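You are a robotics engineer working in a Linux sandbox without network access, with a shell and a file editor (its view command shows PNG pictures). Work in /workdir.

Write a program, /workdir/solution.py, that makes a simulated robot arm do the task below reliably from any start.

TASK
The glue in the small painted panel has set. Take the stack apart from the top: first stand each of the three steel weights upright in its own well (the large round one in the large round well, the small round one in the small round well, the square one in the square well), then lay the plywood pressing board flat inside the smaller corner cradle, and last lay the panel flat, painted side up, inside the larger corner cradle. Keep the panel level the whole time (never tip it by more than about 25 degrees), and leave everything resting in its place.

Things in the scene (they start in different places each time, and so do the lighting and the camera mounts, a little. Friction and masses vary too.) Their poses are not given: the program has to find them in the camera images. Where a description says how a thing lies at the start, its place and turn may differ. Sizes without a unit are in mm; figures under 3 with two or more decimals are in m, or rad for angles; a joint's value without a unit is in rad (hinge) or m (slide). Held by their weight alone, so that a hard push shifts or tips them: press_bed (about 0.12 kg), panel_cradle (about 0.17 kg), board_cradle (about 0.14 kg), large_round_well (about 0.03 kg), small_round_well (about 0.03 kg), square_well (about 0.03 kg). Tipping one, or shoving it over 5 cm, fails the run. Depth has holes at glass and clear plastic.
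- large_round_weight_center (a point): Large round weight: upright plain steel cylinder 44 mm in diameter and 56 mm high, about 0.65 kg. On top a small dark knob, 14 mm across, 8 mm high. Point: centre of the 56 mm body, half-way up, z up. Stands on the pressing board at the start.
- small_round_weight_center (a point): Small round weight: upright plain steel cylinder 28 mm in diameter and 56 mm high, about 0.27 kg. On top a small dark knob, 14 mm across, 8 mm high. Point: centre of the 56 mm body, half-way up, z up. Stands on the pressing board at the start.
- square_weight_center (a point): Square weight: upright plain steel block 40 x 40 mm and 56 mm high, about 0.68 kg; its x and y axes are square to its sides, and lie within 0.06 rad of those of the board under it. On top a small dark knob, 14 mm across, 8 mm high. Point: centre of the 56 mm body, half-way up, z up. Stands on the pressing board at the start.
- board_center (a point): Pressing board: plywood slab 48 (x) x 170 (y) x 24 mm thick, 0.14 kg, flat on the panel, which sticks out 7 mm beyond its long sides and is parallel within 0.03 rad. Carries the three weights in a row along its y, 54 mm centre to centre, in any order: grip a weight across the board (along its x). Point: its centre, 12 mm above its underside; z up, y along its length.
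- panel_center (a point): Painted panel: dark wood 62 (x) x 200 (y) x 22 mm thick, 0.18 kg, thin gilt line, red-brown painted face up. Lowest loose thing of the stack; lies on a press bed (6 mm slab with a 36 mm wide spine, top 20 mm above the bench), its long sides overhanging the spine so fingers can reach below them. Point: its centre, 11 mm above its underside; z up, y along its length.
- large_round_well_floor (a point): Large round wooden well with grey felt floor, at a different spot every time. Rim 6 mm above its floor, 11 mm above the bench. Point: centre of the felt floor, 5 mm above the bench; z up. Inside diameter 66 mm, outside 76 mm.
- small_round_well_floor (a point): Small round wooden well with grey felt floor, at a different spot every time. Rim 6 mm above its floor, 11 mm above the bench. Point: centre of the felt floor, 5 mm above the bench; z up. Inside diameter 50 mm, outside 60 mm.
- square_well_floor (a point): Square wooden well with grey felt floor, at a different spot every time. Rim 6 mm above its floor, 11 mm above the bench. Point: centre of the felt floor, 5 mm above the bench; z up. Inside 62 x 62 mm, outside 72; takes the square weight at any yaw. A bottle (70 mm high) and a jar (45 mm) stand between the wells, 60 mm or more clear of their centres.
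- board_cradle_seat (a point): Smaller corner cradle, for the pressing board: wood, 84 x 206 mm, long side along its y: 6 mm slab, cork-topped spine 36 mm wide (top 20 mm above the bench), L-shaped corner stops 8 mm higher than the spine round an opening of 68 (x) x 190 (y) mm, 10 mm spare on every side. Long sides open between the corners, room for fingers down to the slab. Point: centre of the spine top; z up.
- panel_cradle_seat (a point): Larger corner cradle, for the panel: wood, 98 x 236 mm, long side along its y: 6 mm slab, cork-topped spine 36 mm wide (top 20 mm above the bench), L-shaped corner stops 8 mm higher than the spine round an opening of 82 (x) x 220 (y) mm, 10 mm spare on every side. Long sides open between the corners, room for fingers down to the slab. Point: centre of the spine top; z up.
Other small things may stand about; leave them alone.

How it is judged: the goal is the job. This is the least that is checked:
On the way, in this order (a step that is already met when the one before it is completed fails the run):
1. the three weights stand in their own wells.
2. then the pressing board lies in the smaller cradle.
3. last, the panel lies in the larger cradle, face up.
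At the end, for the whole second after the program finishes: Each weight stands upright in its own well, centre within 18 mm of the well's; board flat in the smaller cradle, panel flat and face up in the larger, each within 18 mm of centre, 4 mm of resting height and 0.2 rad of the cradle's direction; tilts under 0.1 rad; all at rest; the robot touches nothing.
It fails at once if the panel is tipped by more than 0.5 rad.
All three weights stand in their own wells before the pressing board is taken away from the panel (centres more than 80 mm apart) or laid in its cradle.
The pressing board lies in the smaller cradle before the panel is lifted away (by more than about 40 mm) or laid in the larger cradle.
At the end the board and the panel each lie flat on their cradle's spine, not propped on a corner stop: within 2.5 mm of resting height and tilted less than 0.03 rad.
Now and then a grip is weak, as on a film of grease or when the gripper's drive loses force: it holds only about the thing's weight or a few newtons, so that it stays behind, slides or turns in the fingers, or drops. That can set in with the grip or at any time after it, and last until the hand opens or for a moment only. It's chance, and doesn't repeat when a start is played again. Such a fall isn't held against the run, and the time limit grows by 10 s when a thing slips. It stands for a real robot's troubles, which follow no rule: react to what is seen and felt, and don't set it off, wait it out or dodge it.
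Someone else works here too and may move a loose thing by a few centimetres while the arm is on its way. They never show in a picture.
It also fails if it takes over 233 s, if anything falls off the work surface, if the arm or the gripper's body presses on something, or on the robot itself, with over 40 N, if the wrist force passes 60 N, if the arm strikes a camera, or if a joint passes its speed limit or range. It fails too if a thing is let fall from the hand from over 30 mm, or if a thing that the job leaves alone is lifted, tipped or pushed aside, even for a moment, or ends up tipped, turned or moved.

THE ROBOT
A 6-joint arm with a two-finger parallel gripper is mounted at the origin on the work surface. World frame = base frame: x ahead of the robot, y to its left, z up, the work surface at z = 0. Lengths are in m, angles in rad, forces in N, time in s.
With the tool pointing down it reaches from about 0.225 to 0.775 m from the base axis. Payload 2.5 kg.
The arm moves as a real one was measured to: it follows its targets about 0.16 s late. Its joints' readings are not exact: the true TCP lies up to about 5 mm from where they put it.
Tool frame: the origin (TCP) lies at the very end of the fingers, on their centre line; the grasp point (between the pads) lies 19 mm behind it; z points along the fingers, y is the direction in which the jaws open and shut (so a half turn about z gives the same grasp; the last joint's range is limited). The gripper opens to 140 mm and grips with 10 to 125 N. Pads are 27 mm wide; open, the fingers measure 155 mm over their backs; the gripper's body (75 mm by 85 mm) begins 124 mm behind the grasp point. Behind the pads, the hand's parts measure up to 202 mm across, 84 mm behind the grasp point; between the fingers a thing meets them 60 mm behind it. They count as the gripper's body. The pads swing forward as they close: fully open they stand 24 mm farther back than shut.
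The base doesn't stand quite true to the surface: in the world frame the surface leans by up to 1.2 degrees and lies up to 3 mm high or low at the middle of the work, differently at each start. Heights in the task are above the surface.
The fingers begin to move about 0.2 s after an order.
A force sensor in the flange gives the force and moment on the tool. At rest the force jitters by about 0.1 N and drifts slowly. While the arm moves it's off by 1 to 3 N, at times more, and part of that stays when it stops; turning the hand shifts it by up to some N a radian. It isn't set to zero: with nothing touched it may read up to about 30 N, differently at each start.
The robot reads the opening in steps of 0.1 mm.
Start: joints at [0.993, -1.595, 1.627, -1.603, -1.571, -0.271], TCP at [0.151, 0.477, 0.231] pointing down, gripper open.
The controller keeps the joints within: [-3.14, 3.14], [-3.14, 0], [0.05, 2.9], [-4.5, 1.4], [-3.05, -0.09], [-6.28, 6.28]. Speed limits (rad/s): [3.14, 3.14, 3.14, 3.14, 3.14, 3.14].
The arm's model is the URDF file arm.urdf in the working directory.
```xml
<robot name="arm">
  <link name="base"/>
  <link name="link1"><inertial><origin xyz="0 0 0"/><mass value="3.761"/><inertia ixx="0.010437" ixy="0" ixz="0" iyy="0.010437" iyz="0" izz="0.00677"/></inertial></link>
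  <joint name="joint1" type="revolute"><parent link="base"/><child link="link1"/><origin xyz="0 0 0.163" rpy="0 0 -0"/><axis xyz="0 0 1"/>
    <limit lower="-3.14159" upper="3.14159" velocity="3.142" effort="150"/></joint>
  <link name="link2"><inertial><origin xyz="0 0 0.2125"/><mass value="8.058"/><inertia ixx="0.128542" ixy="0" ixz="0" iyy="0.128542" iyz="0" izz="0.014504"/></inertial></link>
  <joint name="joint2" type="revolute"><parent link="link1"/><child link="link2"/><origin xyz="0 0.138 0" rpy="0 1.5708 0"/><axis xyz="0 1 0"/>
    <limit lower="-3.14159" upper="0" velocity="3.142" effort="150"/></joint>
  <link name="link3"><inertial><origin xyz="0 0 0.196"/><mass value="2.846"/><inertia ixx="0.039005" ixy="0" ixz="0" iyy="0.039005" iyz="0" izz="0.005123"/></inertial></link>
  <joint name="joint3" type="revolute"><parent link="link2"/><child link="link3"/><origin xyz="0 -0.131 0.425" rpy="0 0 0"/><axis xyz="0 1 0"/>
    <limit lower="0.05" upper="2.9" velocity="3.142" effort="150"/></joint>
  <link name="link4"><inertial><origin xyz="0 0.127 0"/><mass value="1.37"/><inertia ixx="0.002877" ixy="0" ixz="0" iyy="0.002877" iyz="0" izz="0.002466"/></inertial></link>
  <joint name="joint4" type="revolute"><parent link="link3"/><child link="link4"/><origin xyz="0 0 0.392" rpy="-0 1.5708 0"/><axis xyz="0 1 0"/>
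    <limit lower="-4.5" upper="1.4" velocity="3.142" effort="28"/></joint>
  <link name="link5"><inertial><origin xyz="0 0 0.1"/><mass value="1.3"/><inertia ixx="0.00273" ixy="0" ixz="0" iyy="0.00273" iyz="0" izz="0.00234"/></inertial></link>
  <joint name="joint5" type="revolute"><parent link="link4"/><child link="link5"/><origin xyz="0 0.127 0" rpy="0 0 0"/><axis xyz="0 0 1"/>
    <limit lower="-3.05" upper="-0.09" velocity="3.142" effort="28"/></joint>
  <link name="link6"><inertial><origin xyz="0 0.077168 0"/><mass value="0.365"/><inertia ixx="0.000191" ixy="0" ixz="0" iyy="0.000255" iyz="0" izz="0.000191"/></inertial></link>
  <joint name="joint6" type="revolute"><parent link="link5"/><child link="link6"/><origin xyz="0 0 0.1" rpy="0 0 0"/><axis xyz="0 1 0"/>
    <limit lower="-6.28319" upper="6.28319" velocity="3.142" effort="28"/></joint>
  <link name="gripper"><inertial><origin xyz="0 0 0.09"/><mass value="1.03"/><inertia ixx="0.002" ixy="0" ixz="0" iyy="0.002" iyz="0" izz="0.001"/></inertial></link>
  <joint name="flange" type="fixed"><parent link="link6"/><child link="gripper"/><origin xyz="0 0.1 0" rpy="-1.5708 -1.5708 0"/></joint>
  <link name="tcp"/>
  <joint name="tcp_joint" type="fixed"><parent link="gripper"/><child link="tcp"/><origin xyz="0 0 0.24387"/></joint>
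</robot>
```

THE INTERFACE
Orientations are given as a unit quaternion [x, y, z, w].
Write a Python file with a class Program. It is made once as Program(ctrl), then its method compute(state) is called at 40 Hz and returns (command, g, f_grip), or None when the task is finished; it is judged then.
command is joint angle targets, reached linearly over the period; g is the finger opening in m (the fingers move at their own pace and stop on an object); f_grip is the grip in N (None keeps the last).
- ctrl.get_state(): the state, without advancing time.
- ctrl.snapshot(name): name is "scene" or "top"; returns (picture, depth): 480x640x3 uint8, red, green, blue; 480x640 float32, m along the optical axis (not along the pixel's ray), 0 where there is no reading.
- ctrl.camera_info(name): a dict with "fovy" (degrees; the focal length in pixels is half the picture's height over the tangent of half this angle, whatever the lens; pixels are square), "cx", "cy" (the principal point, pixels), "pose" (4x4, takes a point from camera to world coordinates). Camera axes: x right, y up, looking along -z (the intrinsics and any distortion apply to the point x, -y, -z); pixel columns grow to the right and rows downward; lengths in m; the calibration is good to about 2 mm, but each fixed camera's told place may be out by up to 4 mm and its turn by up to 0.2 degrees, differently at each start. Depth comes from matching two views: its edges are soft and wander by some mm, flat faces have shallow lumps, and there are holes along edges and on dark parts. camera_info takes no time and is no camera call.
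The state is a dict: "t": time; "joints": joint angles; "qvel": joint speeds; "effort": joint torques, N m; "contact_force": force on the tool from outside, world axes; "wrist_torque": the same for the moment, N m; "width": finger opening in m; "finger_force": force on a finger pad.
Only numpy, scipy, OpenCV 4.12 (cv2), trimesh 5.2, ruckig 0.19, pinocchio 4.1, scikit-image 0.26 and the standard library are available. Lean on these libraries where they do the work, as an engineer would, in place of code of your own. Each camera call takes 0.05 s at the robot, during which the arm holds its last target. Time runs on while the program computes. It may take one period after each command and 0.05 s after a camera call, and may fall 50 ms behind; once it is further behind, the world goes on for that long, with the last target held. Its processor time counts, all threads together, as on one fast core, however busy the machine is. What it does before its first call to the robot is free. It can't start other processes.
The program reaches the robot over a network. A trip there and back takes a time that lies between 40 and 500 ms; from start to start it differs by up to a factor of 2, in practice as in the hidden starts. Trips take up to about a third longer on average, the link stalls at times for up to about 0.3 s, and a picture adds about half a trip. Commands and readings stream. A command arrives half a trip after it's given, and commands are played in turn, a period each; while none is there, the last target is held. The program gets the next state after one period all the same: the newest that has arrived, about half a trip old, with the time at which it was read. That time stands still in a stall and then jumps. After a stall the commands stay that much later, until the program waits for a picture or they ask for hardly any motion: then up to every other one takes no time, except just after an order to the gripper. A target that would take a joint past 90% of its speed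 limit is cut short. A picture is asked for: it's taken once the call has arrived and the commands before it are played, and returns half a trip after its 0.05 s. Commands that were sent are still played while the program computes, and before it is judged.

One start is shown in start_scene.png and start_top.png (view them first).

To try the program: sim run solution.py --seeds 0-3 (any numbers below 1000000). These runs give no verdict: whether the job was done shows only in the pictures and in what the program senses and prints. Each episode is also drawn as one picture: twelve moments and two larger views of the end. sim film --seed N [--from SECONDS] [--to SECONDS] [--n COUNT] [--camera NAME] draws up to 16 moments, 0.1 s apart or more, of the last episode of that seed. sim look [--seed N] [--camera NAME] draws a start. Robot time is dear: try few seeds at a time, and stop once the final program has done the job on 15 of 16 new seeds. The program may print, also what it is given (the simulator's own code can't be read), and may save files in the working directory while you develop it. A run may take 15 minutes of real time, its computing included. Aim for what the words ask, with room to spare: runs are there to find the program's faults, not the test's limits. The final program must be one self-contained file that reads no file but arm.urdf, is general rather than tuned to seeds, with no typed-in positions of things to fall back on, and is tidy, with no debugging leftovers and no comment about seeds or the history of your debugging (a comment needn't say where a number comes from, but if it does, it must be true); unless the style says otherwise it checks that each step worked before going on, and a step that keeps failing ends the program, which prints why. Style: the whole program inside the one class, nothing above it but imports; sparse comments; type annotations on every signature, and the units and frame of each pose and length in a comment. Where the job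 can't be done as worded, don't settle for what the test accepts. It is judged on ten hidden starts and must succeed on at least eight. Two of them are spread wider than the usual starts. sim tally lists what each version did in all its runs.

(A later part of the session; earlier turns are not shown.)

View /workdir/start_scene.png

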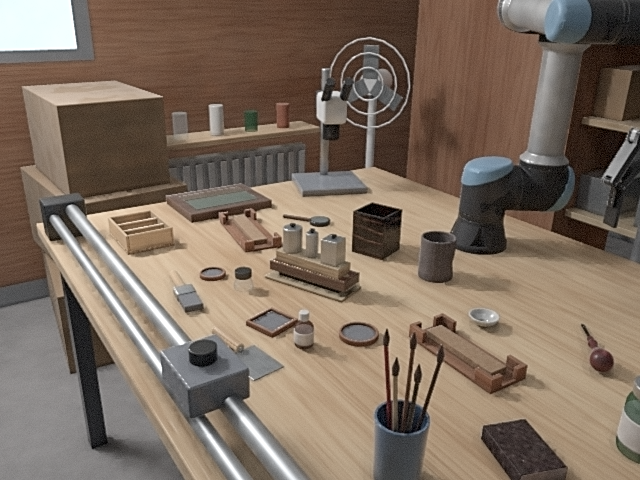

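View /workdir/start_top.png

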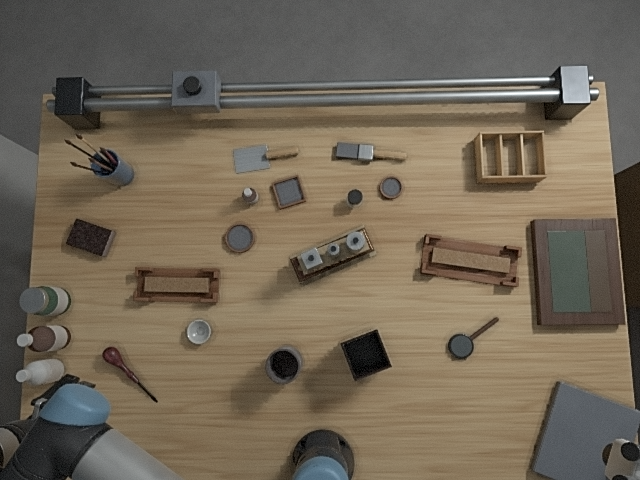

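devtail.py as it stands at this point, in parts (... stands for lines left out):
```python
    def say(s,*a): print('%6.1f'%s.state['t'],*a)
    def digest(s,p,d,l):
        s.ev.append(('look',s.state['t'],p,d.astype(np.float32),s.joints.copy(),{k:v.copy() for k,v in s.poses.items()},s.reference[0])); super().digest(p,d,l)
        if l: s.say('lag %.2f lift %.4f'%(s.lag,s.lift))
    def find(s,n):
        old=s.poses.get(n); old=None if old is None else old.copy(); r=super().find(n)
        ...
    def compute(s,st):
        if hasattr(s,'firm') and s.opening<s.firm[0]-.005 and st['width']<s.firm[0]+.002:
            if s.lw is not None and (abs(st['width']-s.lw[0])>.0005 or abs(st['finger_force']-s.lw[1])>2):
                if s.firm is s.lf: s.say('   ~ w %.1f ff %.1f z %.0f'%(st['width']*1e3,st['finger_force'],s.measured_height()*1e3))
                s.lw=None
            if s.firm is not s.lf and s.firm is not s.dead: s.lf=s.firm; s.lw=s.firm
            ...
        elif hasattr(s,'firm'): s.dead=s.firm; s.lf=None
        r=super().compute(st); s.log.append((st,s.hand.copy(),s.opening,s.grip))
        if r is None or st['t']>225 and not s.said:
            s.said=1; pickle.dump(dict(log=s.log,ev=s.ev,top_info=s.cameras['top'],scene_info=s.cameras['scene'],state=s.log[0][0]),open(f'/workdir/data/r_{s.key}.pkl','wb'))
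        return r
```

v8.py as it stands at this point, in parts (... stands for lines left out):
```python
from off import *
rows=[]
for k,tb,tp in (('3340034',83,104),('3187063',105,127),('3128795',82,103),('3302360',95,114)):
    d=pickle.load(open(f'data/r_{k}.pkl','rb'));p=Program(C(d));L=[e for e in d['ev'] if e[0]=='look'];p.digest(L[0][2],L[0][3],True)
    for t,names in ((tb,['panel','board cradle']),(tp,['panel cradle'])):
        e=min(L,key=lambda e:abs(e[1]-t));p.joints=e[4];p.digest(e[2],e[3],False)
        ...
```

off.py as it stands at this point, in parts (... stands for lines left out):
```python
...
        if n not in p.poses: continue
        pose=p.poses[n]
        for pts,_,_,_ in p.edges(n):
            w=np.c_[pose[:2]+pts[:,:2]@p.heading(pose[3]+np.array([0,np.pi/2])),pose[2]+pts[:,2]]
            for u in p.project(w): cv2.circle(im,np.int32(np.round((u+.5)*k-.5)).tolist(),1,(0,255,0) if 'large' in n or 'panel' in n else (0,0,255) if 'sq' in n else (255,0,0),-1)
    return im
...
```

```bash
cd /workdir; cat > solution.py <<'E'
from collections.abc import Callable, Generator, Iterable, Sequence
from typing import Any

import cv2
import numpy as np
import pinocchio as pin
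from scipy import ndimage, signal
from skimage.feature import peak_local_max
from skimage.graph import route_through_array


class Program:
    """Takes the glue-up stack apart: weights, then pressing board, then panel.

    Lengths are in m, angles in rad, forces in N, times in s. Unless said otherwise, poses are in
    the bench frame: the base frame, leaned and raised so that z = 0 is the bench top.
    A thing's pose is [x, y, z of its top face, yaw of its own x]; a fallen weight's knob is at +y.
    A hand pose is [x, y, z of the TCP, yaw of the jaws' axis, lean about that axis].
    """

    Steps = Generator[None, None, Any]
    Edge = tuple[np.ndarray, np.ndarray, int, float]

    PERIOD = 0.025  # s
    TRIES = 6
    WEIGHTS = ("square weight", "large weight", "small weight")
    HOLDER = {"square weight": "square well", "large weight": "large well",
              "small weight": "small well", "board": "board cradle", "panel": "panel cradle"}
    ROUND = ("large weight", "small weight", "large well", "small well")
    # Own x, own y and height, m; for a holder, of its floor or spine.
    SIZE = {"square weight": (0.040, 0.040, 0.056), "large weight": (0.044, 0.044, 0.056),
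            "small weight": (0.028, 0.028, 0.056), "board": (0.048, 0.170, 0.024),
            "panel": (0.062, 0.200, 0.022), "square well": (0.062, 0.062, 0.005),
            "large well": (0.066, 0.066, 0.005), "small well": (0.050, 0.050, 0.005),
            "board cradle": (0.036, 0.160, 0.020), "panel cradle": (0.036, 0.190, 0.020)}
    CRADLE = {"board cradle": (0.084, 0.206), "panel cradle": (0.098, 0.236)}  # outside, m
    # Top face above the bench while in the stack, m.
    STACKED = {"square weight": 0.122, "large weight": 0.122, "small weight": 0.122,
               "board": 0.066, "panel": 0.042}
    LOAD = {"square weight": 6.7, "large weight": 6.4, "small weight": 2.6,
            "board": 1.4, "panel": 1.8}  # N
    GREY, LIGHT, RED, HEIGHT = range(4)  # layers of the top picture
    CELL = 0.005  # m, of the height map
    CORNER = np.array([-0.1, -0.8])  # m, of the height map
    CELLS = (210, 320)
    CRUISE = 0.17  # m, TCP height of the empty hand
    CARRY = 0.07  # m, TCP height of the loaded hand over bare bench

    def __init__(self, ctrl: Any) -> None:
        self.ctrl = ctrl
        self.model = pin.buildModelFromUrdf("arm.urdf")
        self.data = self.model.createData()
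        self.tcp = self.model.getFrameId("tcp")
        self.state = ctrl.get_state()
        self.cameras = {name: ctrl.camera_info(name) for name in ("top", "scene")}
        self.bench = pin.SE3.Identity()  # bench frame to base frame

        self.joints = np.array(self.state["joints"], float)
        start = self.forward(self.joints)
        self.home_yaw = np.arctan2(start.rotation[1, 1], start.rotation[0, 1])
        self.hand = np.r_[start.translation, self.home_yaw, 0.0]
        self.opening, self.grip = 0.08, 20.0  # m, N
        self.firm = (0.0, 0.0)  # opening (m) and finger force (N) when the grip was made
        self.tare = 0.0  # N, upward force with nothing touched
        self.lag = 1.0  # s, from a command until its effect is read
        self.lift = 0.0  # m, from heights as seen to heights as the arm reckons them
        self.sightings: list[np.ndarray] = []

        self.poses: dict[str, np.ndarray] = {}
        self.fallen: set[str] = set()
        self.grid = self.CORNER + self.CELL * np.stack(np.indices(self.CELLS), -1)
        self.map = np.zeros(self.CELLS, np.float32)  # m above the bench
        self.bare = self.map.copy()  # the same without the thing last picked up
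        self.layers: list[np.ndarray] = []
        self.reference: tuple[np.ndarray, ...] = ()  # scene picture and depth at the last look
        self.lookouts = {height: self.make_lookouts(height) for height in (self.CRUISE, self.CARRY)}
        self.steps = self.job()

    def compute(self, state: dict) -> tuple[np.ndarray, float, float] | None:
        self.state = state
        try:
            next(self.steps)
        except StopIteration:
            return None
        except RuntimeError as why:
            print(f"Stopped: {why}")
            return None
        return self.joints, self.opening, self.grip

    # The job

    def job(self) -> Steps:
        yield from self.survey()
        order = list(self.HOLDER)
        for name, after in zip(order, order[1:] + [None]):
            yield from self.transfer(name, [after, self.HOLDER[after]] if after else [])
        print("Done: the weights, the board and the panel are in their places.")

    def survey(self) -> Steps:
        missing = [*self.WEIGHTS, *self.HOLDER.values()]
        yield from self.look(level=True)
        yield from self.search(missing)
        row = np.array([self.poses[name][:2] for name in self.WEIGHTS])
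        across = np.linalg.svd(row - row.mean(axis=0))[2][1]
        yaw = np.arctan2(across[1], across[0])
        for name in self.WEIGHTS:
            pose = self.poses[name]
            pose[3] = yaw if name in self.ROUND else self.nearest(pose[3], yaw, np.pi)
        self.poses["square weight"][3] = self.nearest(self.poses["square weight"][3], yaw, np.pi / 2)
        for name in ("board", "panel"):
            self.poses[name] = np.r_[row.mean(axis=0), self.STACKED[name], yaw]

    def transfer(self, name: str, upcoming: list[str]) -> Steps:
        """Moves a thing to its holder, and again until a look shows it there."""
        names = [name, self.HOLDER[name]]
        if self.hidden(self.arm_spheres(self.joints), names, "top") > 0:
            yield from self.inspect(names)
        else:
            yield from self.search(names)
        for _ in range(self.TRIES):
            if name in self.fallen:
                trouble = yield from self.upend(name)
            else:
                trouble = (yield from self.pick(name)) or (yield from self.place(name))
            released = self.hand.copy()
            yield from self.inspect(names, [] if trouble else upcoming)
            trouble = trouble or self.misplacement(name)
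            if trouble is None:
                self.note(self.poses[name][:2], self.heading(released[3]), released[:2], 0.0012)
                return
            print(f"{name}: {trouble}")
        raise RuntimeError(f"the {name} is not in the {names[1]} after {self.TRIES} tries")

    def misplacement(self, name: str) -> str | None:
        pose, seat = self.poses[name], self.poses[self.HOLDER[name]]
        if name in self.fallen or abs(pose[2] - seat[2] - self.SIZE[name][2]) > 0.007:
            return "not resting on its seat"
        if name in self.WEIGHTS:
            off = np.linalg.norm(pose[:2] - seat[:2])
        else:
            turn = abs(self.nearest(pose[3], seat[3], np.pi) - seat[3])
            swept = turn * np.array(self.SIZE[name][1::-1]) / 2
            off = np.max(np.abs(self.local(pose[:2], seat)) + swept)
        return f"{off * 1000:.0f} mm off its place" if off > 0.007 else None

    # Each handling step returns what went wrong, or None.

    def pick(self, name: str, lean: float = 0.0) -> Steps:
        """Grips a thing and lifts it a little; lean (rad) is towards a fallen weight's knob."""
        width, _, height = self.size(name)
        pose = self.poses[name]
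        tips = pose[2] - height + (0.015 if lean else self.tips(name))
        yaw, self.opening = self.grasp(name, pose, tips)
        goal = self.reach(np.r_[pose[:2], tips - self.swing(width)], yaw)
        if lean:
            goal[:2] -= 0.0095 * self.heading(pose[3] + np.pi / 2)
            goal[4] = lean * np.sign(np.cos(yaw - pose[3]))
        yield from self.travel(np.r_[goal[:2], pose[2] + 0.035, goal[3:]])
        if not (yield from self.undisturbed(name)):
            yield from self.inspect([name, self.HOLDER[name]])
            if np.abs(self.poses[name] - pose)[:3].max() > 0.004:
                return "was moved"
            yield from self.travel(np.r_[goal[:2], pose[2] + 0.035, goal[3:]])
        if name in self.fallen:
            if (yield from self.lower(goal, 0.003)) is not None:
                goal[2] = self.hand[2] + 0.003
            yield from self.move([goal], 0.05)
        else:
            yield from self.wrench()
            if (yield from self.move([goal], 0.08, self.pressing)):
                yield from self.move([self.at_height(pose[2] + 0.035)], 0.3, smooth=0.1)
                return "the fingers met something"
        yield from self.settle()
        force, moment = yield from self.wrench()
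        self.grip = 22.0 if name in self.WEIGHTS else 14.0
        gap = yield from self.close(width, moment)
        self.firm = self.state["width"], self.state["finger_force"]
        if abs(self.state["width"] - width + 0.0007) > 0.0025:
            yield from self.release(name)
            return f"the fingers closed to {self.firm[0] * 1000:.0f} mm"
        cells = self.inside(name, self.local(self.grid, pose), 0.012)
        self.map[cells] = np.minimum(self.map[cells], max(pose[2] - height, 0.0))
        self.bare = self.map.copy()

        yield from self.move([self.at_height(goal[2] + 0.012)], 0.05)
        yield from self.settle()
        loaded, turning = yield from self.wrench()
        load, turning = force[2] - loaded[2], turning - moment
        self.trace("pick", name, gap, load, turning, self.heading(yaw))
        if load < 0.45 * self.LOAD[name] or self.slid():
            yield from self.move([goal], 0.005 / self.lag, self.pressing, 0.2)
            yield from self.release(name)
            return "weak grip"
        if name not in self.fallen:
            jaws, along = self.axes(yaw)
            self.note(pose[:2], jaws, goal[:2] + gap * jaws, 0.001)
            if load > 5.0:
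                self.note(pose[:2], along, goal[:2] + np.array([turning[1], -turning[0]]) / load, 0.003)
        return None

    def place(self, name: str) -> Steps:
        holder, (width, _, height) = self.HOLDER[name], self.SIZE[name]
        source = self.poses[name][:2]
        shift = self.axes(self.hand[3])[1] @ (source + self.offset(source) - self.hand[:2])
        for looks_left in (2, 1, 0):
            seat = self.poses[holder]
            tips = seat[2] + self.tips(name)
            yaw, _ = self.grasp(name, seat, tips, placing=True)
            goal = self.reach(np.r_[seat[:2], tips - self.swing(width)], yaw)
            goal[:2] -= shift * self.axes(yaw)[1]
            if not (yield from self.carry(name, goal)):
                return "slipped out of the hand"
            if not looks_left or (yield from self.undisturbed(holder, name)):
                break
            if not (yield from self.carry(name, self.lookout([holder], [], self.CARRY))):
                return "slipped out of the hand"
            yield from self.look()
            self.find(holder)
        self.poses[name] = np.r_[seat[:2], seat[2] + height, yaw]
        return (yield from self.set_down(name, goal))

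    def upend(self, name: str) -> Steps:
        """Stands a fallen weight up by turning the hand a quarter turn; first makes room for that."""
        pose, width = self.poses[name], self.SIZE[name][0]
        room = self.room(name)
        azimuth = np.arctan2(pose[1], pose[0])
        ready = (room[tuple(self.cell(pose[:2]))] > room.max() - 0.015
                 and abs(np.sin(pose[3] - azimuth)) < 0.45 and pose[2] < width + 0.008)
        trouble = yield from self.pick(name, np.pi / 4 if ready else 0.0)
        if trouble:
            return trouble
        if ready:
            goal = np.r_[self.hand[:2], 0.0185 + self.lift, self.hand[3], -self.hand[4]]
            path = [self.at_height(0.06), np.r_[goal[:2], 0.06, goal[3:]]]
            yield from self.move(path, 0.1, self.lost)
            self.fallen.remove(name)
            self.poses[name] = np.r_[pose[:2], self.SIZE[name][2], pose[3]]
        else:
            merit = room - 0.02 * np.linalg.norm(self.grid - pose[:2], axis=-1)
            spot = self.grid[np.unravel_index(np.argmax(merit), self.CELLS)]
            yaw = self.jaw_yaw(np.arctan2(spot[1], spot[0]))
            goal = self.reach(np.r_[spot, self.tips(name) - self.swing(width)], yaw)
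            self.poses[name] = np.r_[spot, width, pose[3] + yaw - self.hand[3]]
            yield from self.carry(name, goal)
        if self.lost():
            return "slipped out of the hand"
        yield from self.set_down(name, goal)
        return "stood up again" if ready else "fell over; moved to a clear spot"

    def room(self, name: str) -> np.ndarray:
        """For each map cell, the spare distance (m, capped) round a hand leaning there."""
        heights = np.where(self.inside(name, self.local(self.grid, self.poses[name]), 0.018), 0, self.map)
        room = np.min([ndimage.distance_transform_edt(heights < level) * self.CELL - level - 0.05
                       for level in (0.011, 0.035, 0.06, 0.09, 0.115)], axis=0)
        for well in self.WEIGHTS:
            apart = np.linalg.norm(self.grid - self.poses[self.HOLDER[well]][:2], axis=-1)
            room = np.minimum(room, apart - 0.09)
        handy = (np.abs(np.linalg.norm(self.grid, axis=-1) - 0.49) < 0.12) & (self.grid[..., 0] > 0.28)
        edge = ndimage.distance_transform_edt(handy) * self.CELL
        return np.where(handy, np.minimum(np.minimum(room, edge), 0.025), -1.0)

    def set_down(self, name: str, goal: np.ndarray) -> Steps:
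        slid = self.slid()
        early = yield from self.lower(goal, 0.008, holding=True)
        dropped = self.lost()
        self.trace("down", name, early)
        yield from self.release(name)
        if dropped:
            return "slipped out of the hand"
        if name in self.WEIGHTS and (slid or early is None or early > 0.02):
            return "slid in the fingers"
        return None

    def lower(self, goal: np.ndarray, beyond: float, holding: bool = False) -> Steps:
        """Descends, at most beyond (m) under the goal; returns how far above it contact came, m."""
        def stop() -> bool:
            return self.pressing(4.0) or holding and self.lost()

        yield from self.settle()
        yield from self.wrench()
        # The arm is stiff and what it feels is old news, so speeds are set by the lag.
        brisk = (0.005 if holding and self.slid() else 0.012) / self.lag
        for above, speed in ((0.045, 0.06), (0.005, brisk), (-beyond, 0.002 / self.lag)):
            if goal[2] + above < self.hand[2]:
                if (yield from self.move([self.at_height(goal[2] + above)], speed, stop, 0.2)):
                    break
        else:
            yield from self.wait(self.lag, stop)
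            if not stop():
                return None
        felt = self.measured()[2]
        yield from self.move([self.at_height(felt)], 0.05, smooth=0.1)
        return felt - goal[2]

    def close(self, width: float, moment: np.ndarray) -> Steps:
        """Grips slowly; returns where the thing stood along the jaws' axis, m."""
        jaws, gap, shut = self.heading(self.hand[3]), None, width - 0.012
        widths = []
        for _ in range(round(5.0 / self.PERIOD)):
            self.opening = max(shut, self.opening - 0.03 * self.PERIOD)
            yield
            change = self.state["wrist_torque"] @ self.bench.rotation - moment
            push = jaws @ [-change[1], change[0]]
            if gap is None and abs(push) > 0.07:
                gap = np.sign(push) * max(self.state["width"] - width, 0.0) / 2
            widths.append(self.state["width"])
            firm = self.state["finger_force"] > 0.7 * self.grip
            if self.opening == shut and np.ptp(widths[-8 if firm else -30:]) < 0.0003:
                break
        return gap or 0.0

    def release(self, name: str) -> Steps:
        def is_open() -> bool:
            return self.state["width"] > self.opening - 0.002

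        self.opening = self.SIZE[name][0] + 0.02
        yield from self.wait(3.0, is_open)

    def lost(self) -> bool:
        return self.state["width"] < self.firm[0] - 0.008

    def slid(self) -> bool:
        return (abs(self.state["width"] - self.firm[0]) > 0.001
                or self.state["finger_force"] < 0.75 * self.grip)

    def tips(self, name: str) -> float:
        """Height of the fingertips above the underside of the thing they grip, m."""
        return 0.007 if name in self.fallen else {"board": 0.009, "panel": 0.003}.get(name, 0.017)

    def jaw_yaw(self, yaw: float) -> float:
        """The equivalent yaw that is nearest to the hand's and within the last joint's range."""
        yaw = self.nearest(yaw, self.hand[3], np.pi)
        twist = yaw - self.home_yaw
        return yaw - np.pi * np.sign(twist) if abs(twist) > 3.3 else yaw

    def grasp(self, name: str, pose: np.ndarray, tips: float,
              placing: bool = False) -> tuple[float, float]:
        """The yaw and opening (m) that best keep the hand clear, fingertips at height tips (m)."""
        turns = [0.0]
        if name in self.WEIGHTS and name not in self.fallen and pose[2] < 0.11:
            turns = np.arange(0, np.pi, np.pi / (12 if name in self.ROUND else 2))
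        near = np.linalg.norm(self.grid - pose[:2], axis=-1) < 0.15
        if not placing:
            near &= ~self.inside(name, self.local(self.grid, pose), 0.01)
        cells, heights = self.grid[near], self.map[near]
        options = []
        for turn in turns:
            yaw = self.jaw_yaw(pose[3] + turn)
            where = np.abs(self.local(cells, np.r_[pose[:3], yaw]))
            for spare in [0.02] if placing else [0.04, 0.03, 0.02]:
                half, room = (self.SIZE[name][0] + spare) / 2, 0.012
                # Pads, fingers and knuckles: height above the tips and half sizes, m.
                for above, *box in ((0.0, half + 0.009, 0.014), (0.045, half + 0.025, 0.02),
                                    (0.09, half + 0.055, 0.03)):
                    room = np.max(where[heights > tips + above] - box, axis=1).min(initial=room)
                # Gripping a weight again from other sides straightens it if it leans.
                effort = (1 if placing else -1) * 0.001 * abs(yaw - self.hand[3])
                options.append((room + 0.1 * spare - effort, yaw, 2 * half))
        return max(options)[1:]

    # Offset between the camera and the arm

    def note(self, seen: np.ndarray, axis: np.ndarray, felt: np.ndarray, error: float) -> None:
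        """Records that, along axis, the arm reckons the point seen (xy, m) to be at felt."""
        value = axis @ (felt - seen)
        if abs(value - axis @ self.offset(seen)) < (0.006 if len(self.sightings) > 2 else 0.014):
            self.sightings.append(np.r_[seen, axis, value, error])

    def offset(self, point: np.ndarray) -> np.ndarray:
        """Gaussian-process estimate of the arm's xy minus the camera's xy at a point, m."""
        if not self.sightings:
            return np.zeros(2)
        rows = np.array(self.sightings)
        places, axes = np.vstack([rows[:, :2], point]), rows[:, 2:4]
        apart = np.linalg.norm(places[:, None] - places, axis=-1)
        prior = 0.004 ** 2 + 0.0015 ** 2 * np.exp(-0.5 * (apart / 0.35) ** 2)
        gram = prior[:-1, :-1] * (axes @ axes.T) + np.diag(rows[:, 5] ** 2)
        return (prior[-1, :-1] * np.linalg.solve(gram, rows[:, 4])) @ axes

    def reach(self, point: np.ndarray, yaw: float) -> np.ndarray:
        """The upright hand pose that brings the TCP to a point as seen."""
        return np.r_[point[:2] + self.offset(point[:2]), point[2] + self.lift, yaw, 0.0]

    # Motion

    def forward(self, joints: np.ndarray) -> pin.SE3:
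        """TCP pose in the base frame, m."""
        pin.framesForwardKinematics(self.model, self.data, np.asarray(joints, float))
        return self.data.oMf[self.tcp].copy()

    def inverse(self, hand: np.ndarray, joints: np.ndarray) -> np.ndarray:
        turn = pin.rpy.rpyToMatrix(np.pi, hand[4], hand[3] + np.pi / 2)
        goal = self.bench * pin.SE3(turn, np.array(hand[:3]))
        for _ in range(50):
            error = pin.log6(self.forward(joints).actInv(goal)).vector
            if np.abs(error).max() < 1e-5:
                return joints
            jacobian = pin.computeFrameJacobian(self.model, self.data, joints, self.tcp)
            step = np.linalg.solve(jacobian, error)
            joints = joints + step / max(1.0, np.abs(step).max() / 0.3)
        raise RuntimeError(f"cannot reach {np.round(hand[:3], 3)}")

    def measured(self) -> np.ndarray:
        """TCP position by the joints' readings, m."""
        return self.bench.actInv(self.forward(self.state["joints"])).translation

    def at_height(self, height: float) -> np.ndarray:
        return np.r_[self.hand[:2], height, self.hand[3:]]

    def move(self, path: Iterable[np.ndarray], speed: float,
             stop: Callable[[], bool] | None = None, smooth: float = 0.45) -> Steps:
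        """Runs through hand poses at speed (m/s), blended over smooth (s); True if stop ended it."""
        path = np.vstack([self.hand, *path])
        legs = np.diff(path, axis=0)
        times = np.max([np.linalg.norm(legs[:, :3], axis=1) / speed,
                        np.abs(legs[:, 3]) / 1.3, np.abs(legs[:, 4]) / 0.7], axis=0)
        times = np.r_[0, np.cumsum(times + 1e-6)]
        window = signal.windows.hann(round(smooth / self.PERIOD) + 2)[1:-1]
        ticks = np.arange(2 - len(window), times[-1] / self.PERIOD + len(window)) * self.PERIOD
        poses = [np.convolve(np.interp(ticks, times, column), window / window.sum(), "valid")
                 for column in path.T]
        for pose in np.transpose(poses):
            if stop and stop():
                return True
            self.hand, self.joints = pose, self.inverse(pose, self.joints)
            yield
        return False

    def travel(self, goal: np.ndarray) -> Steps:
        """Moves the empty hand up, round the base and down."""
        if self.hand[2] < 0.13:
            yield from self.move([self.at_height(min(self.hand[2] + 0.05, 0.14))], 0.2, smooth=0.25)
        x, y = np.transpose([self.hand[:2], goal[:2]])
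        path = np.linspace(self.hand, goal, 20)
        path[:, :2] = (np.linspace(*np.hypot(x, y), 20)[:, None]
                       * self.heading(np.linspace(*np.arctan2(y, x), 20)))
        floor = ndimage.maximum_filter(self.map, 25)[tuple(self.cell(path[:, :2]).T)].max()
        path[:, 2] = max(self.CRUISE, floor + 0.04, goal[2])
        yield from self.move([*path, goal], 0.35)

    def carry(self, name: str, goal: np.ndarray) -> Steps:
        """Takes a thing low over free bench to above the goal; False if it was lost."""
        size = np.array(self.size(name))
        span = (np.stack(np.indices((57, 57)), -1) - 28) * self.CELL
        thing, knuckles = np.zeros((2, 57, 57), np.uint8)
        for yaw in np.linspace(self.hand[3], goal[3], 5):
            where = np.abs(self.local(span, np.r_[0, 0, 0, yaw]))
            thing |= np.all(where <= size[:2] / 2 + [0.022, 0.015], axis=-1)
            knuckles |= np.all(where <= [size[0] / 2 + 0.06, 0.04], axis=-1)
        floor = np.maximum(cv2.dilate(self.map, thing), cv2.dilate(self.map, knuckles) - 0.065)
        radius = np.linalg.norm(self.grid, axis=-1)
        cost = 1 + 200 * np.maximum(floor - 0.008, 0) + 100 * ((radius < 0.28) | (radius > 0.76))
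        route, _ = route_through_array(ndimage.gaussian_filter(cost, 1.5),
                                       self.cell(self.hand[:2]), self.cell(goal[:2]))
        route = np.vstack([self.hand[:2], self.grid[tuple(np.transpose(route))][1:-1], goal[:2]])
        padded = np.pad(route, ((12, 12), (0, 0)), "reflect", reflect_type="odd")
        route = ndimage.gaussian_filter1d(padded, 3, axis=0)[12:-12]
        run = np.r_[0, np.cumsum(np.linalg.norm(np.diff(route, axis=0), axis=1) + 1e-6)]
        # High enough to clear everything even if it slides down to the fingertips.
        need = floor[tuple(self.cell(route).T)] + size[2] + 0.011 + self.lift
        heights = np.max(need - np.maximum(np.abs(run[:, None] - run) - 0.015, 0), axis=1)
        yaws = np.interp(run, run[[0, -1]], [self.hand[3], goal[3]])
        path = np.c_[route, heights, yaws, np.zeros_like(run)]
        if path[0, 2] > self.hand[2] + 0.005:
            yield from self.move(path[:1], 0.14, self.lost, 0.3)
        yield from self.move(path, 0.17, self.lost)
        yield from self.settle()
        return not self.lost()

    def wait(self, seconds: float, until: Callable[[], bool] | None = None) -> Steps:
        for _ in range(round(seconds / self.PERIOD)):
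            yield
            if until and until():
                return

    def settle(self) -> Steps:
        def at_rest() -> bool:
            return (np.linalg.norm(self.measured() - self.hand[:3]) < 0.0015
                    and np.abs(self.state["qvel"]).max() < 0.008)

        yield from self.wait(2.0, at_rest)

    def wrench(self) -> Steps:
        """Mean force (N) and moment (N m) in bench axes; the force becomes the tare."""
        readings = []
        for _ in range(8):
            yield
            readings.append([self.state["contact_force"], self.state["wrist_torque"]])
        force, moment = np.mean(readings, axis=0) @ self.bench.rotation
        self.tare = force[2]
        return force, moment

    def pressing(self, force: float = 8.0) -> bool:
        return (self.state["contact_force"] @ self.bench.rotation)[2] - self.tare > force

    @staticmethod
    def swing(opening: float) -> float:
        """How far the fingertips stand behind the TCP at an opening, m."""
        return 0.1 - np.sqrt(0.01 - (opening / 2 - 0.005) ** 2)

    # Geometry

    @staticmethod
    def heading(angle: float | np.ndarray) -> np.ndarray:
        return np.stack([np.cos(angle), np.sin(angle)], -1)

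    def axes(self, yaw: float | np.ndarray) -> np.ndarray:
        """Own x and y directions, as rows."""
        return self.heading(np.add.outer(yaw, [0, np.pi / 2]))

    @staticmethod
    def nearest(angle: float, to: float, period: float) -> float:
        return angle - period * np.round((angle - to) / period)

    def local(self, points: np.ndarray, pose: np.ndarray) -> np.ndarray:
        """From bench xy to a thing's own xy, m."""
        return (points - pose[:2]) @ self.axes(pose[3]).T

    def cell(self, points: np.ndarray) -> np.ndarray:
        index = np.round((points - self.CORNER) / self.CELL).astype(int)
        return np.clip(index, 0, np.array(self.CELLS) - 1)

    def size(self, name: str) -> tuple[float, float, float]:
        """Own x, own y and height as it lies now, m."""
        x, y, z = self.SIZE[name]
        return (x, z, y) if name in self.fallen else (x, y, z)

    def is_disc(self, name: str) -> bool:
        return name in self.ROUND and name not in self.fallen

    def inside(self, name: str, where: np.ndarray, margin: float) -> np.ndarray:
        """Which points (a thing's own xy, m) lie within margin (m) of its top face."""
        half = np.array(self.size(name)[:2]) / 2 + margin
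        if self.is_disc(name):
            return np.linalg.norm(where, axis=-1) <= half[0]
        return np.all(np.abs(where) <= half, axis=-1)

    def box(self, pose: np.ndarray, half: Sequence[float], low: float, high: float) -> np.ndarray:
        """Corners of an upright box of half sizes half round a pose, between two heights, m."""
        flat = pose[:2] + (np.array([[1, 1], [1, -1], [-1, -1], [-1, 1]]) * half) @ self.axes(pose[3])
        return np.c_[np.vstack([flat, flat]), np.repeat([low, high], 4)]

    def bounds(self, name: str) -> np.ndarray:
        pose, size = self.poses[name], self.size(name)
        half = np.array(self.CRADLE.get(name, size[:2])) / 2 + 0.005
        return self.box(pose, half, pose[2] - size[2], pose[2] + 0.008)

    # Looking

    def eye(self, camera: str) -> np.ndarray:
        """A camera's pose in the bench frame, 4x4, m."""
        return self.bench.inverse().homogeneous @ self.cameras[camera]["pose"]

    def focal(self, camera: str) -> float:
        return 240 / np.tan(np.radians(self.cameras[camera]["fovy"]) / 2)

    def project(self, points: np.ndarray, camera: str = "top") -> np.ndarray:
        """Pixel column and row of bench points (m)."""
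        info, eye = self.cameras[camera], self.eye(camera)
        seen = (points - eye[:3, 3]) @ eye[:3, :3]
        pixels = seen[..., :2] / seen[..., 2:] * self.focal(camera) * [-1, 1]
        return (pixels + [info["cx"], info["cy"]]).astype(np.float32)

    def sample(self, layer: int, points: np.ndarray) -> np.ndarray:
        """A layer's values at a list or table of bench points (m)."""
        pixels = self.project(points).reshape(-1, points.shape[-2], 2)
        return cv2.remap(self.layers[layer], pixels, None, cv2.INTER_LINEAR).reshape(points.shape[:-1])

    def arm_spheres(self, joints: np.ndarray) -> np.ndarray:
        """Rows [x, y, z, radius] that loosely cover the arm, base frame, m."""
        tcp = self.forward(joints).translation
        origins = [self.data.oMi[index].translation.copy() for index in range(7)]
        elbow = self.data.oMi[2].act(np.array([0, 0, 0.425]))
        chain = np.c_[[*origins[:3], elbow, *origins[3:], tcp], [0.09] * 4 + [0.075] * 5]
        return np.linspace(chain[:-1], chain[1:], 8).reshape(-1, 4)

    def make_lookouts(self, height: float) -> list[tuple[np.ndarray, np.ndarray]]:
        """Places (xy, m) where the hand may wait for a picture, each with the arm's spheres."""
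        lookouts, joints = [], self.joints
        for azimuth in np.linspace(1.3, -1.3, 17):
            for radius in (0.31, 0.4, 0.5, 0.6):
                place = radius * self.heading(azimuth)
                if abs(place[1]) < 0.45:
                    joints = self.inverse(np.r_[place, height, self.home_yaw, 0], joints)
                    lookouts.append((place, self.arm_spheres(joints)))
        return lookouts

    def hidden(self, spheres: np.ndarray, names: list[str], camera: str) -> float:
        """The share of the things' corners that the arm hides from a camera."""
        eye = self.cameras[camera]["pose"][:3, 3]
        rays, centres = np.vstack([self.bounds(name) for name in names]) - eye, spheres[:, :3] - eye
        along = np.clip(rays @ centres.T / np.sum(rays ** 2, axis=1)[:, None], 0, 1)
        miss = np.linalg.norm(along[..., None] * rays[:, None] - centres, axis=-1)
        return np.any(miss < spheres[:, 3] + 0.005, axis=1).mean()

    def lookout(self, names: list[str], upcoming: Sequence[str], height: float) -> np.ndarray:
        """A nearby hand pose that leaves the named things, and if it can the upcoming, in view."""
        floor, wanted = ndimage.maximum_filter(self.map, 21), [*upcoming, *names]
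        costs = [30 * self.hidden(spheres, names, "top") + 8 * self.hidden(spheres, wanted, "top")
                 + 4 * self.hidden(spheres, wanted, "scene")
                 + 30 * max(floor[tuple(self.cell(place))] + 0.06 - height, 0)
                 + np.linalg.norm(place - self.hand[:2]) + np.linalg.norm(place - self.poses[wanted[0]][:2])
                 for place, spheres in self.lookouts[height]]
        return np.r_[self.lookouts[height][np.argmin(costs)][0], height, self.hand[3], 0.0]

    def inspect(self, names: list[str], upcoming: Sequence[str] = ()) -> Steps:
        yield from self.travel(self.lookout(names, upcoming, self.CRUISE))
        yield from self.look()
        yield from self.search(names)

    def search(self, names: list[str]) -> Steps:
        """Updates the things' poses; for one not in the picture, swings the arm aside and looks again."""
        for azimuth in (-1.3, 1.3, None):
            names = [name for name in names if not self.find(name)]
            if not names:
                return
            if azimuth is None:
                raise RuntimeError(f"cannot find the {names[0]}")
            yield from self.travel(np.r_[0.31 * self.heading(azimuth), self.CRUISE, self.hand[3], 0])
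            yield from self.look()

    def look(self, level: bool = False) -> Steps:
        yield from self.wait(0.15)
        picture, depth = self.ctrl.snapshot("top")
        before = self.ctrl.get_state()["t"]
        self.reference = self.ctrl.snapshot("scene")
        self.lag = min(self.lag, 0.25 + self.ctrl.get_state()["t"] - before)
        self.digest(picture, depth, level)
        yield

    def digest(self, picture: np.ndarray, depth: np.ndarray, level: bool) -> None:
        """Makes the layers and renews the height map."""
        info, focal = self.cameras["top"], self.focal("top")
        rows, columns = np.indices(depth.shape)
        rays = np.dstack([(columns - info["cx"]) / focal, (info["cy"] - rows) / focal, -np.ones_like(depth)])
        holes = depth == 0
        nearest = ndimage.distance_transform_edt(holes, return_distances=False, return_indices=True)
        depth = cv2.medianBlur(depth[tuple(nearest)], 3)
        if level:
            self.level((rays * depth[..., None]) @ info["pose"][:3, :3].T + info["pose"][:3, 3])
        eye = self.eye("top")
        rays = rays @ eye[:3, :3].T
        height = eye[2, 3] + rays[..., 2] * depth

        arm = np.zeros(depth.shape, np.uint8)
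        spheres = self.arm_spheres(self.joints)
        for centre, (*_, z, radius) in zip(self.project(spheres[:, :3]), spheres):
            cv2.circle(arm, np.int32(centre).tolist(), int(focal * radius / (eye[2, 3] - z)), 1, -1)
        arm = (arm > 0) & ndimage.binary_dilation(height > 0.14, iterations=7)
        tone = np.log(picture.astype(np.float32) + 8)
        tone -= np.median(tone[::4, ::4][np.abs(height[::4, ::4]) < 0.004], axis=0)
        red, green, blue = cv2.split(tone)
        self.layers = [np.clip((blue - red - 0.05) / 0.33, 0, 1), green, red - green,
                       np.where(arm, 0.3, height).astype(np.float32)]

        # A wide hole may be glass, so it counts as high as the highest thing round it.
        wide = ndimage.binary_opening(holes, np.ones((2, 2)))
        depth = np.where(wide, ndimage.minimum_filter(np.where(arm, 9, depth), 13), depth)
        points = (eye[:3, 3] + rays * depth[..., None])[~arm]
        points = points[points[:, 2] < 0.3]
        fresh = np.full(self.CELLS, -1.0, np.float32)
        np.maximum.at(fresh, tuple(self.cell(points[:, :2]).T), points[:, 2].astype(np.float32))
        self.map = np.where(fresh > -1, np.maximum(fresh, 0), self.map)

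    def level(self, points: np.ndarray) -> None:
        """Fits the bench frame to the top camera's points (base frame, m)."""
        points = points[::3, ::3].reshape(-1, 3)
        points = points[np.all(np.abs(points - [0.5, 0, 0]) < [0.33, 0.55, 0.03], axis=1)]
        terms, plane = np.c_[points[:, :2], np.ones(len(points))], np.zeros(3)
        for band in (0.03, 0.01, 0.006, 0.004, 0.004):
            flat = np.abs(points[:, 2] - terms @ plane) < band
            plane = np.linalg.lstsq(terms[flat], points[flat, 2], rcond=None)[0]
        self.bench = pin.SE3(pin.exp3(np.array([plane[1], -plane[0], 0])), np.array([0, 0, plane[2]]))
        # The bench is known to lie near z = 0, so much of the height seen is the camera's error.
        self.lift = -0.65 * (plane @ [0.5, 0, 1])
        self.hand[:3] = self.measured()

    def undisturbed(self, name: str, held: str | None = None) -> Steps:
        """Whether the scene camera, which sees under the hand, shows a thing as at the last look."""
        yield from self.wait(0.1)
        picture, _ = self.ctrl.snapshot("scene")
        yield
        tips, half = self.hand[2], self.opening / 2
        covers = [self.box(self.hand, [half + 0.025, 0.025], tips - 0.012, tips + 0.06),
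                  self.box(self.hand, [half + 0.07, 0.05], tips + 0.05, tips + 0.25)]
        if held:
            size, low = np.array(self.SIZE[held]), tips - self.tips(held)
            covers.append(self.box(self.hand, size[:2] / 2 + 0.012, low - 0.012, low + size[2] + 0.01))
        mask = np.zeros(picture.shape[:2], np.uint8)
        for corners, value in [(self.bounds(name), 1)] + [(cover, 0) for cover in covers]:
            cv2.fillConvexPoly(mask, cv2.convexHull(np.int32(self.project(corners, "scene"))), value)
        before, depth = self.reference
        eye = self.eye("scene")
        front = np.min((eye[:3, 3] - self.bounds(name)) @ eye[:3, 2]) - 0.03
        mask = (mask > 0) & ~ndimage.binary_dilation((depth > 0) & (depth < front), iterations=2)
        details = []
        for image in (before, picture):
            tone = np.log(image.astype(np.float32) + 8)
            detail = cv2.GaussianBlur(tone, (0, 0), 0.8) - cv2.GaussianBlur(tone, (0, 0), 2.0)
            details.append(detail[mask].ravel())
        likeness = np.corrcoef(details)[0, 1] if mask.sum() > 60 else 0.0
        self.trace("same", name, mask.sum(), likeness, picture, mask)
        return likeness > 0.55

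    # Finding things

    def outline(self, size: Sequence[float], centre: Sequence[float], disc: bool = False,
                turn: float = 0.0) -> tuple[np.ndarray, np.ndarray]:
        """Points (m) and outward normals round a disc or a rectangle."""
        if disc:
            points = normals = self.heading(np.linspace(0, 2 * np.pi, 32, endpoint=False))
        else:
            normals = np.repeat(self.heading(np.arange(4) * np.pi / 2), 12, axis=0)
            points = normals + np.tile(np.linspace(-0.85, 0.85, 12), 4)[:, None] * normals[:, ::-1]
        points = (points * size[:2] / 2) @ self.axes(turn)
        return np.pad(points, ((0, 0), (0, 1))) + centre, normals @ self.axes(turn)

    def edges(self, name: str) -> list[Edge]:
        """Outlines in a thing's own frame (m, z = 0 on its top face), each with its layer and step inward."""
        size, disc = np.array(self.size(name)), self.is_disc(name)
        if name in self.fallen:
            sunk = -size[2] / 2 if name in self.ROUND else 0.0
            return [(*self.outline(size, [0, 0, sunk]), self.GREY, 0.6),
                    (*self.outline([0.014, 0.008], [0, 0.032, -size[2] / 2]), self.LIGHT, -1.0)]
        if name in self.WEIGHTS:
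            return [(*self.outline(size - 0.002, [0, 0, 0], disc), self.GREY, 0.45),
                    (*self.outline([0.014, 0.014], [0, 0, 0.006], True), self.LIGHT, -0.6)]
        if name in self.CRADLE:
            slab = self.outline(self.CRADLE[name], [0, 0, -0.014])
            return [(*self.outline(size, [0, 0, 0]), self.LIGHT, 0.6),
                    (*slab, self.LIGHT, -0.6), (*slab, self.RED, 0.12)]
        if name == "board":
            return [(*self.outline(size, [0, 0, 0]), self.LIGHT, 0.6)]
        if name == "panel":
            # The painted face, and the gilt diamond near each of its ends.
            marks = [self.outline([0.012, 0.012], [0, y, 0], turn=np.pi / 4) for y in (-0.084, 0.084)]
            return [(*self.outline(size - 0.007, [0, 0, 0]), self.RED, 0.2),
                    *[(*mark, self.LIGHT, 0.6) for mark in marks]]
        return [(*self.outline(size - 0.003, [0, 0, 0.003], disc), self.GREY, 0.6)]

    def refine(self, name: str, pose: np.ndarray) -> tuple[float, np.ndarray]:
        """Slides a thing's outlines onto the picture's edges; returns the fit (about 0 to 1) and pose."""
        edges, lever = self.edges(name), self.size(name)[1] / 2
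        for step, count in ((0.002, 4), (0.0008, 2), (0.0003, 2)):
            shifts = np.arange(-count, count + 1) * step
            turns = [0.0] if self.is_disc(name) else np.arange(-3, 4) * step / lever
            trials = pose + np.stack(np.meshgrid(shifts, shifts, [0.0], turns), -1).reshape(-1, 4)
            axes = self.axes(trials[:, 3])
            total, weight = np.zeros(len(trials)), 0.0
            for points, normals, layer, contrast in edges:
                spots = np.dstack([trials[:, None, :2] + points[:, :2] @ axes,
                                   trials[:, None, 2] + points[:, 2]])
                across = np.pad(normals @ axes * 0.002, ((0, 0), (0, 0), (0, 1)))
                shown = self.sample(self.HEIGHT, spots[len(trials) // 2]) < max(pose[2] + 0.014, 0.034)
                rise = self.sample(layer, spots - across) - self.sample(layer, spots + across)
                total += 1.5 * np.tanh(rise / contrast / 1.5) @ shown / len(shown)
                weight += max(shown.mean(), 0.3)
            pose = trials[np.argmax(total)]
        return total.max() / weight, pose

    def candidates(self, name: str, top: float, centre: np.ndarray, radius: float) -> list[np.ndarray]:
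        """Rough poses round centre (xy, m), by matching the top face's shape at its height top (m)."""
        step, length = 0.003, self.CRADLE.get(name, self.size(name))[1]
        pad, reach = round((0.6 * length + 0.015) / step), round(radius / step)
        plan = centre + (np.stack(np.indices((2 * (reach + pad) + 1,) * 2), -1) - reach - pad) * step
        points = np.dstack([plan, np.full(plan.shape[:2], top)])
        rise = self.sample(self.HEIGHT, points) - top
        if name in self.CRADLE:
            face = np.clip(2.5 - np.abs(rise - 0.002) / 0.005, 0, 1)
        elif name in self.fallen:
            face = np.clip(2 + rise / (0.35 * self.SIZE[name][0]), 0, 1) * (rise < 0.015)
        else:
            face = np.clip(2 - np.abs(rise) / 0.006, 0, 1)
            if name in self.WEIGHTS or "well" in name:
                face *= self.sample(self.GREY, points)
        span = (np.stack(np.indices((2 * pad + 1,) * 2), -1) - pad) * step
        yaws = np.arange(0, np.pi, np.pi / (1 if self.is_disc(name) else 12 if length < 0.1 else 30))
        scores = []
        for yaw in yaws:
            where = self.local(span, np.r_[0, 0, 0, yaw])
            core, ring = self.inside(name, where, 0), self.inside(name, where, 0.009)
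            if name in self.CRADLE:
                inset = np.array(self.CRADLE[name]) / 2 - np.abs(where)
                core |= (inset.min(-1) > 0) & (inset.min(-1) < 0.008) & (inset.max(-1) < 0.03)
                ring = inset.min(-1) > -0.008
            ring &= ~core
            template = np.float32(core / core.sum() - ring / ring.sum())
            scores.append(cv2.matchTemplate(np.float32(face), template, cv2.TM_CCORR))
        plan, scores = plan[pad:-pad, pad:-pad], np.array(scores)
        reachable = (np.abs(np.linalg.norm(plan, axis=-1) - 0.5) < 0.3) & (plan[..., 0] > 0.05)
        peaks = peak_local_max(scores.max(axis=0) * reachable, 7, threshold_abs=0.25,
                               num_peaks=6, exclude_border=False)
        return [np.r_[plan[i, j], top, yaws[np.argmax(scores[:, i, j])]] for i, j in peaks]

    def face_height(self, name: str, pose: np.ndarray) -> float:
        """Measured height of the middle of a thing's top face, m."""
        corners = self.box(pose, np.array(self.size(name)[:2]) * 0.25, pose[2], pose[2])
        patch = np.linspace(np.linspace(*corners[[0, 1]], 7), np.linspace(*corners[[3, 2]], 7), 7)
        return float(np.median(self.sample(self.HEIGHT, patch)))

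    def judge(self, name: str, pose: np.ndarray) -> tuple[float, np.ndarray]:
        """Refines a rough pose and rates how much it looks like the named thing."""
        fit, pose = self.refine(name, pose)
        rise = self.face_height(name, pose) - pose[2]
        if name in self.HOLDER:
            fit -= max(abs(rise) - 0.007, 0) / 0.01
        elif rise < 0.015 or name not in self.poses:
            fit -= max(abs(rise) - 0.003, 0) / 0.01
        on_board = name in self.WEIGHTS and name not in self.fallen and pose[2] > 0.11
        if on_board or "well" in name and rise < 0.015:
            # A square's corners cross a ring on which a disc is the same all round.
            ring, normals = self.outline([0.043 if on_board else 0.066] * 2, pose[:3], True)
            corners = abs(np.mean(self.sample(self.GREY, ring) * (normals @ [1, 1j]) ** 4))
            fit -= 6 * max(corners - 0.05 if name in self.ROUND else 0.09 - corners, 0)
        if "well" in name:
            rim, _ = self.outline(np.add(self.SIZE[name], 0.005), [*pose[:2], 0.011],
                                  name in self.ROUND, pose[3])
            fit -= max(-np.median(self.sample(self.RED, rim)), 0) / 0.1
        if name in self.CRADLE:
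            half = np.array(self.CRADLE[name]) / 2
            stops = [[-0.004, -0.004], [-0.012, -0.004], [-0.004, -0.014]]
            for sign, outsets in ((1, stops), (-1, [[0.006, -0.004], [-0.004, 0.012]])):
                spots = np.vstack([self.box(pose, half + outset, 0.028, 0.028) for outset in outsets])
                fit += sign * np.clip(self.sample(self.HEIGHT, spots), 0, 0.028).mean() / 0.025
            fit -= 0.3
        return fit, pose

    def best(self, name: str, rough: list[np.ndarray]) -> tuple[float, np.ndarray | None]:
        if name in self.fallen:
            rough = rough + [pose + [0, 0, 0, np.pi] for pose in rough]
        found = [self.judge(name, pose) for pose in rough]
        self.trace("find", name, found)
        return found[np.argmax([fit for fit, _ in found])] if found else (0.0, None)

    def find(self, name: str) -> bool:
        """Updates a thing's pose from the last picture."""
        last = self.poses.get(name)
        if last is None:
            top = self.STACKED.get(name, self.SIZE[name][2])
            fit, pose = self.best(name, self.candidates(name, top, np.array([0.45, 0.0]), 0.6))
            if fit > 0.42:
                self.poses[name] = pose
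            return fit > 0.42
        fit, pose = self.best(name, [last, *self.candidates(name, last[2], last[:2], 0.08)])
        if name not in self.HOLDER:
            # A holder is hard to measure with something on it: only a clear move counts then.
            covered = self.face_height(name, last) > last[2] + 0.015
            if covered and (fit < 0.4 or np.linalg.norm(pose[:2] - last[:2]) < 0.013):
                return True
        elif fit < 0.45 or name in self.fallen:
            fit, pose = self.find_dropped(name, fit, pose)
        if fit < 0.3:
            return False
        if name == "square weight" and name not in self.fallen:
            pose[3] = self.nearest(pose[3], last[3], np.pi / 2)
        elif self.is_disc(name):
            pose[3] = last[3]
        self.poses[name] = pose
        return True

    def find_dropped(self, name: str, fit: float, pose: np.ndarray) -> tuple[float, np.ndarray]:
        """Looks for a better fit, upright or fallen, where the map has risen since the last pick."""
        risen = self.map - ndimage.maximum_filter(self.bare, 3) > 0.012
        risen &= (self.map < 0.14) & (np.linalg.norm(self.grid, axis=-1) < 0.8)
        labels, count = ndimage.label(ndimage.binary_opening(risen, np.ones((3, 3))))
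        state = set(self.fallen)
        for self.fallen in [set(), {name}] if name in self.WEIGHTS else [set()]:
            rough = []
            for blob in (labels == label for label in range(1, count + 1)):
                top = np.percentile(self.map[blob], 70) - 0.002
                for guess in self.candidates(name, top, self.grid[blob].mean(axis=0), 0.06)[:2]:
                    guess[2] = self.face_height(name, guess)
                    if guess[2] - self.bare[tuple(self.cell(guess[:2]))] > self.size(name)[2] - 0.014:
                        rough.append(guess)
            other_fit, other = self.best(name, rough)
            if other_fit > fit:
                fit, pose, state = other_fit, other, self.fallen
        self.fallen = state
        return fit, pose

    def trace(self, *what: Any) -> None:
        pass
E
cat > devtail.py <<'E'


import pickle, os
np.set_printoptions(precision=4,suppress=True,linewidth=200)
class Program(Base):
    def __init__(s, ctrl):
        super().__init__(ctrl); s.log=[]; s.ev=[]; s.key=int(abs(s.cameras['top']['pose'][0][3])*1e7); print('key',s.key); s.said=0; s.lw=s.lf=s.dead=None; s.k=None
    def say(s,*a): print('%6.1f'%s.state['t'],*a)
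    def digest(s,p,d,l):
        s.ev.append(('look',s.state['t'],p,d.astype(np.float32),s.joints.copy(),{k:v.copy() for k,v in s.poses.items()},s.reference[0],s.map.copy(),s.bare.copy(),set(s.fallen))); super().digest(p,d,l)
        if l: s.say('lag %.2f lift %.4f'%(s.lag,s.lift))
    def find(s,n):
        old=s.poses.get(n); old=None if old is None else old.copy(); s.fits=[]; r=super().find(n)
        s.ev.append(('found',s.state['t'],n,s.poses.get(n,np.zeros(4)).copy(),set(s.fallen)))
        if old is not None:
            d=(s.poses[n]-old)*[1e3,1e3,1e3,1]
            if not r or abs(d[:3]).max()>4 or len(s.fits)>1 or s.fits[0][0]<.45: s.say(' find',n,r,s.fits,'moved',d.round(1),s.fallen or '')
        return r
    def misplacement(s,n):
        s.say('PLACED',n,(s.local(s.poses[n][:2],s.poses[s.HOLDER[n]])*1e3).round(1),'turn %.3f'%(s.nearest(s.poses[n][3]-s.poses[s.HOLDER[n]][3],0,np.pi/2)*(n not in s.ROUND)),'h %.1f'%((s.face_height(n,s.poses[n])-s.poses[n][2])*1e3),s.dn); return super().misplacement(n)
    def note(s,seen,axis,felt,err):
        if abs(axis@(felt-seen-s.offset(seen)))>.003: s.say('  note %.1f axis %s val %.1f pred %.1f'%(err*1e3,axis.round(1),axis@(felt-seen)*1e3,axis@s.offset(seen)*1e3))
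        super().note(seen,axis,felt,err)
    def set_down(s,*a):
        k=len(s.log); r=yield from super().set_down(*a)
        s.dn+=' peak %.0f'%(max(l[0]['contact_force'][2] for l in s.log[k:])-s.tare)
        if r: s.say(r,s.dn)
        return r
    def trace(s,w,*a):
        if w=='find': s.fits.append([round(float(x),2) for x in sorted([f for f,_ in a[1]])[::-1][:2]] or [0])
        if w=='down': s.dn='early %s'%(a[1] and round(a[1]*1e3,1))
        if w=='pick': s.say(' pick',a[0],'gap %.1f load %.2f w %.1f ff %.1f'%(a[1]*1e3,a[2],s.state['width']*1e3,s.state['finger_force']))
        if w=='same': a[2]<.8 and s.say('  same',a[0],a[1],'%.2f'%a[2]); s.ev.append(('same',s.state['t'],a[0],s.reference[0],a[3],a[4],a[2]))
    def compute(s,st):
        if s.opening<s.firm[0]-.005 and st['width']<s.firm[0]+.002:
            if s.lw is not None and (abs(st['width']-s.lw[0])>.001 or abs(st['finger_force']-s.lw[1])>2.5):
                if s.firm is s.lf: s.say('   ~ w %.1f ff %.1f z %.0f'%(st['width']*1e3,st['finger_force'],s.measured()[2]*1e3))
                s.lw=None
            if s.firm is not s.lf and s.firm is not s.dead: s.lf=s.firm; s.lw=s.firm
            if s.lw is None: s.lw=(st['width'],st['finger_force'])
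        else: s.dead=s.firm; s.lf=None
        try: r=super().compute(st)
        except Exception:
            import traceback; print(traceback.format_exc()); r=None
        s.log.append((st,s.hand.copy(),s.opening,s.grip))
        if r is None or st['t']>228 and not s.said:
            s.said=1; pickle.dump(dict(log=s.log,ev=s.ev,top_info=s.cameras['top'],scene_info=s.cameras['scene'],state=s.log[0][0]),open(f'/workdir/data/r_{s.key}.pkl','wb'))
        return r
E
sed -i 's/p.heading(pose\[3\]+np.array(\[0,np.pi\/2\]))/p.axes(pose[3])/' off.py
OMP_NUM_THREADS=1 python off.py
cat > re.py_ <<'E'
E
cat > replay.py <<'E'
from off import *
for k in sys.argv[1:]:
    d=pickle.load(open(f'data/r_{k}.pkl','rb'));p=Program(C(d));first=True;print(k)
    for e in d['ev']:
        if e[0]=='look':
            p.joints=e[4];p.poses={k:v.copy() for k,v in e[5].items()}
            if len(e)>7: p.map,p.bare,p.fallen=e[7],e[8],e[9]
            p.digest(e[2],e[3],first);first=False
        if e[0]=='found' and e[2] in p.poses and ('panel' in e[2] or 'board' in e[2]):
            F=[];p.trace=lambda _,n,fo: F.append([round(float(x),2) for x in sorted([f for f,_ in fo])[::-1][:2]]);o=p.poses[e[2]].copy();b=p.judge(e[2],o)[1];r=p.find(e[2]);print('  %.0f'%e[1],e[2],r,F,((p.poses[e[2]]-o)*[1e3,1e3,1e3,1]).round(2),((b-o)*1e3)[:2].round(1))
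E
python replay.py 3340034 3187063 3128795 3302360
```

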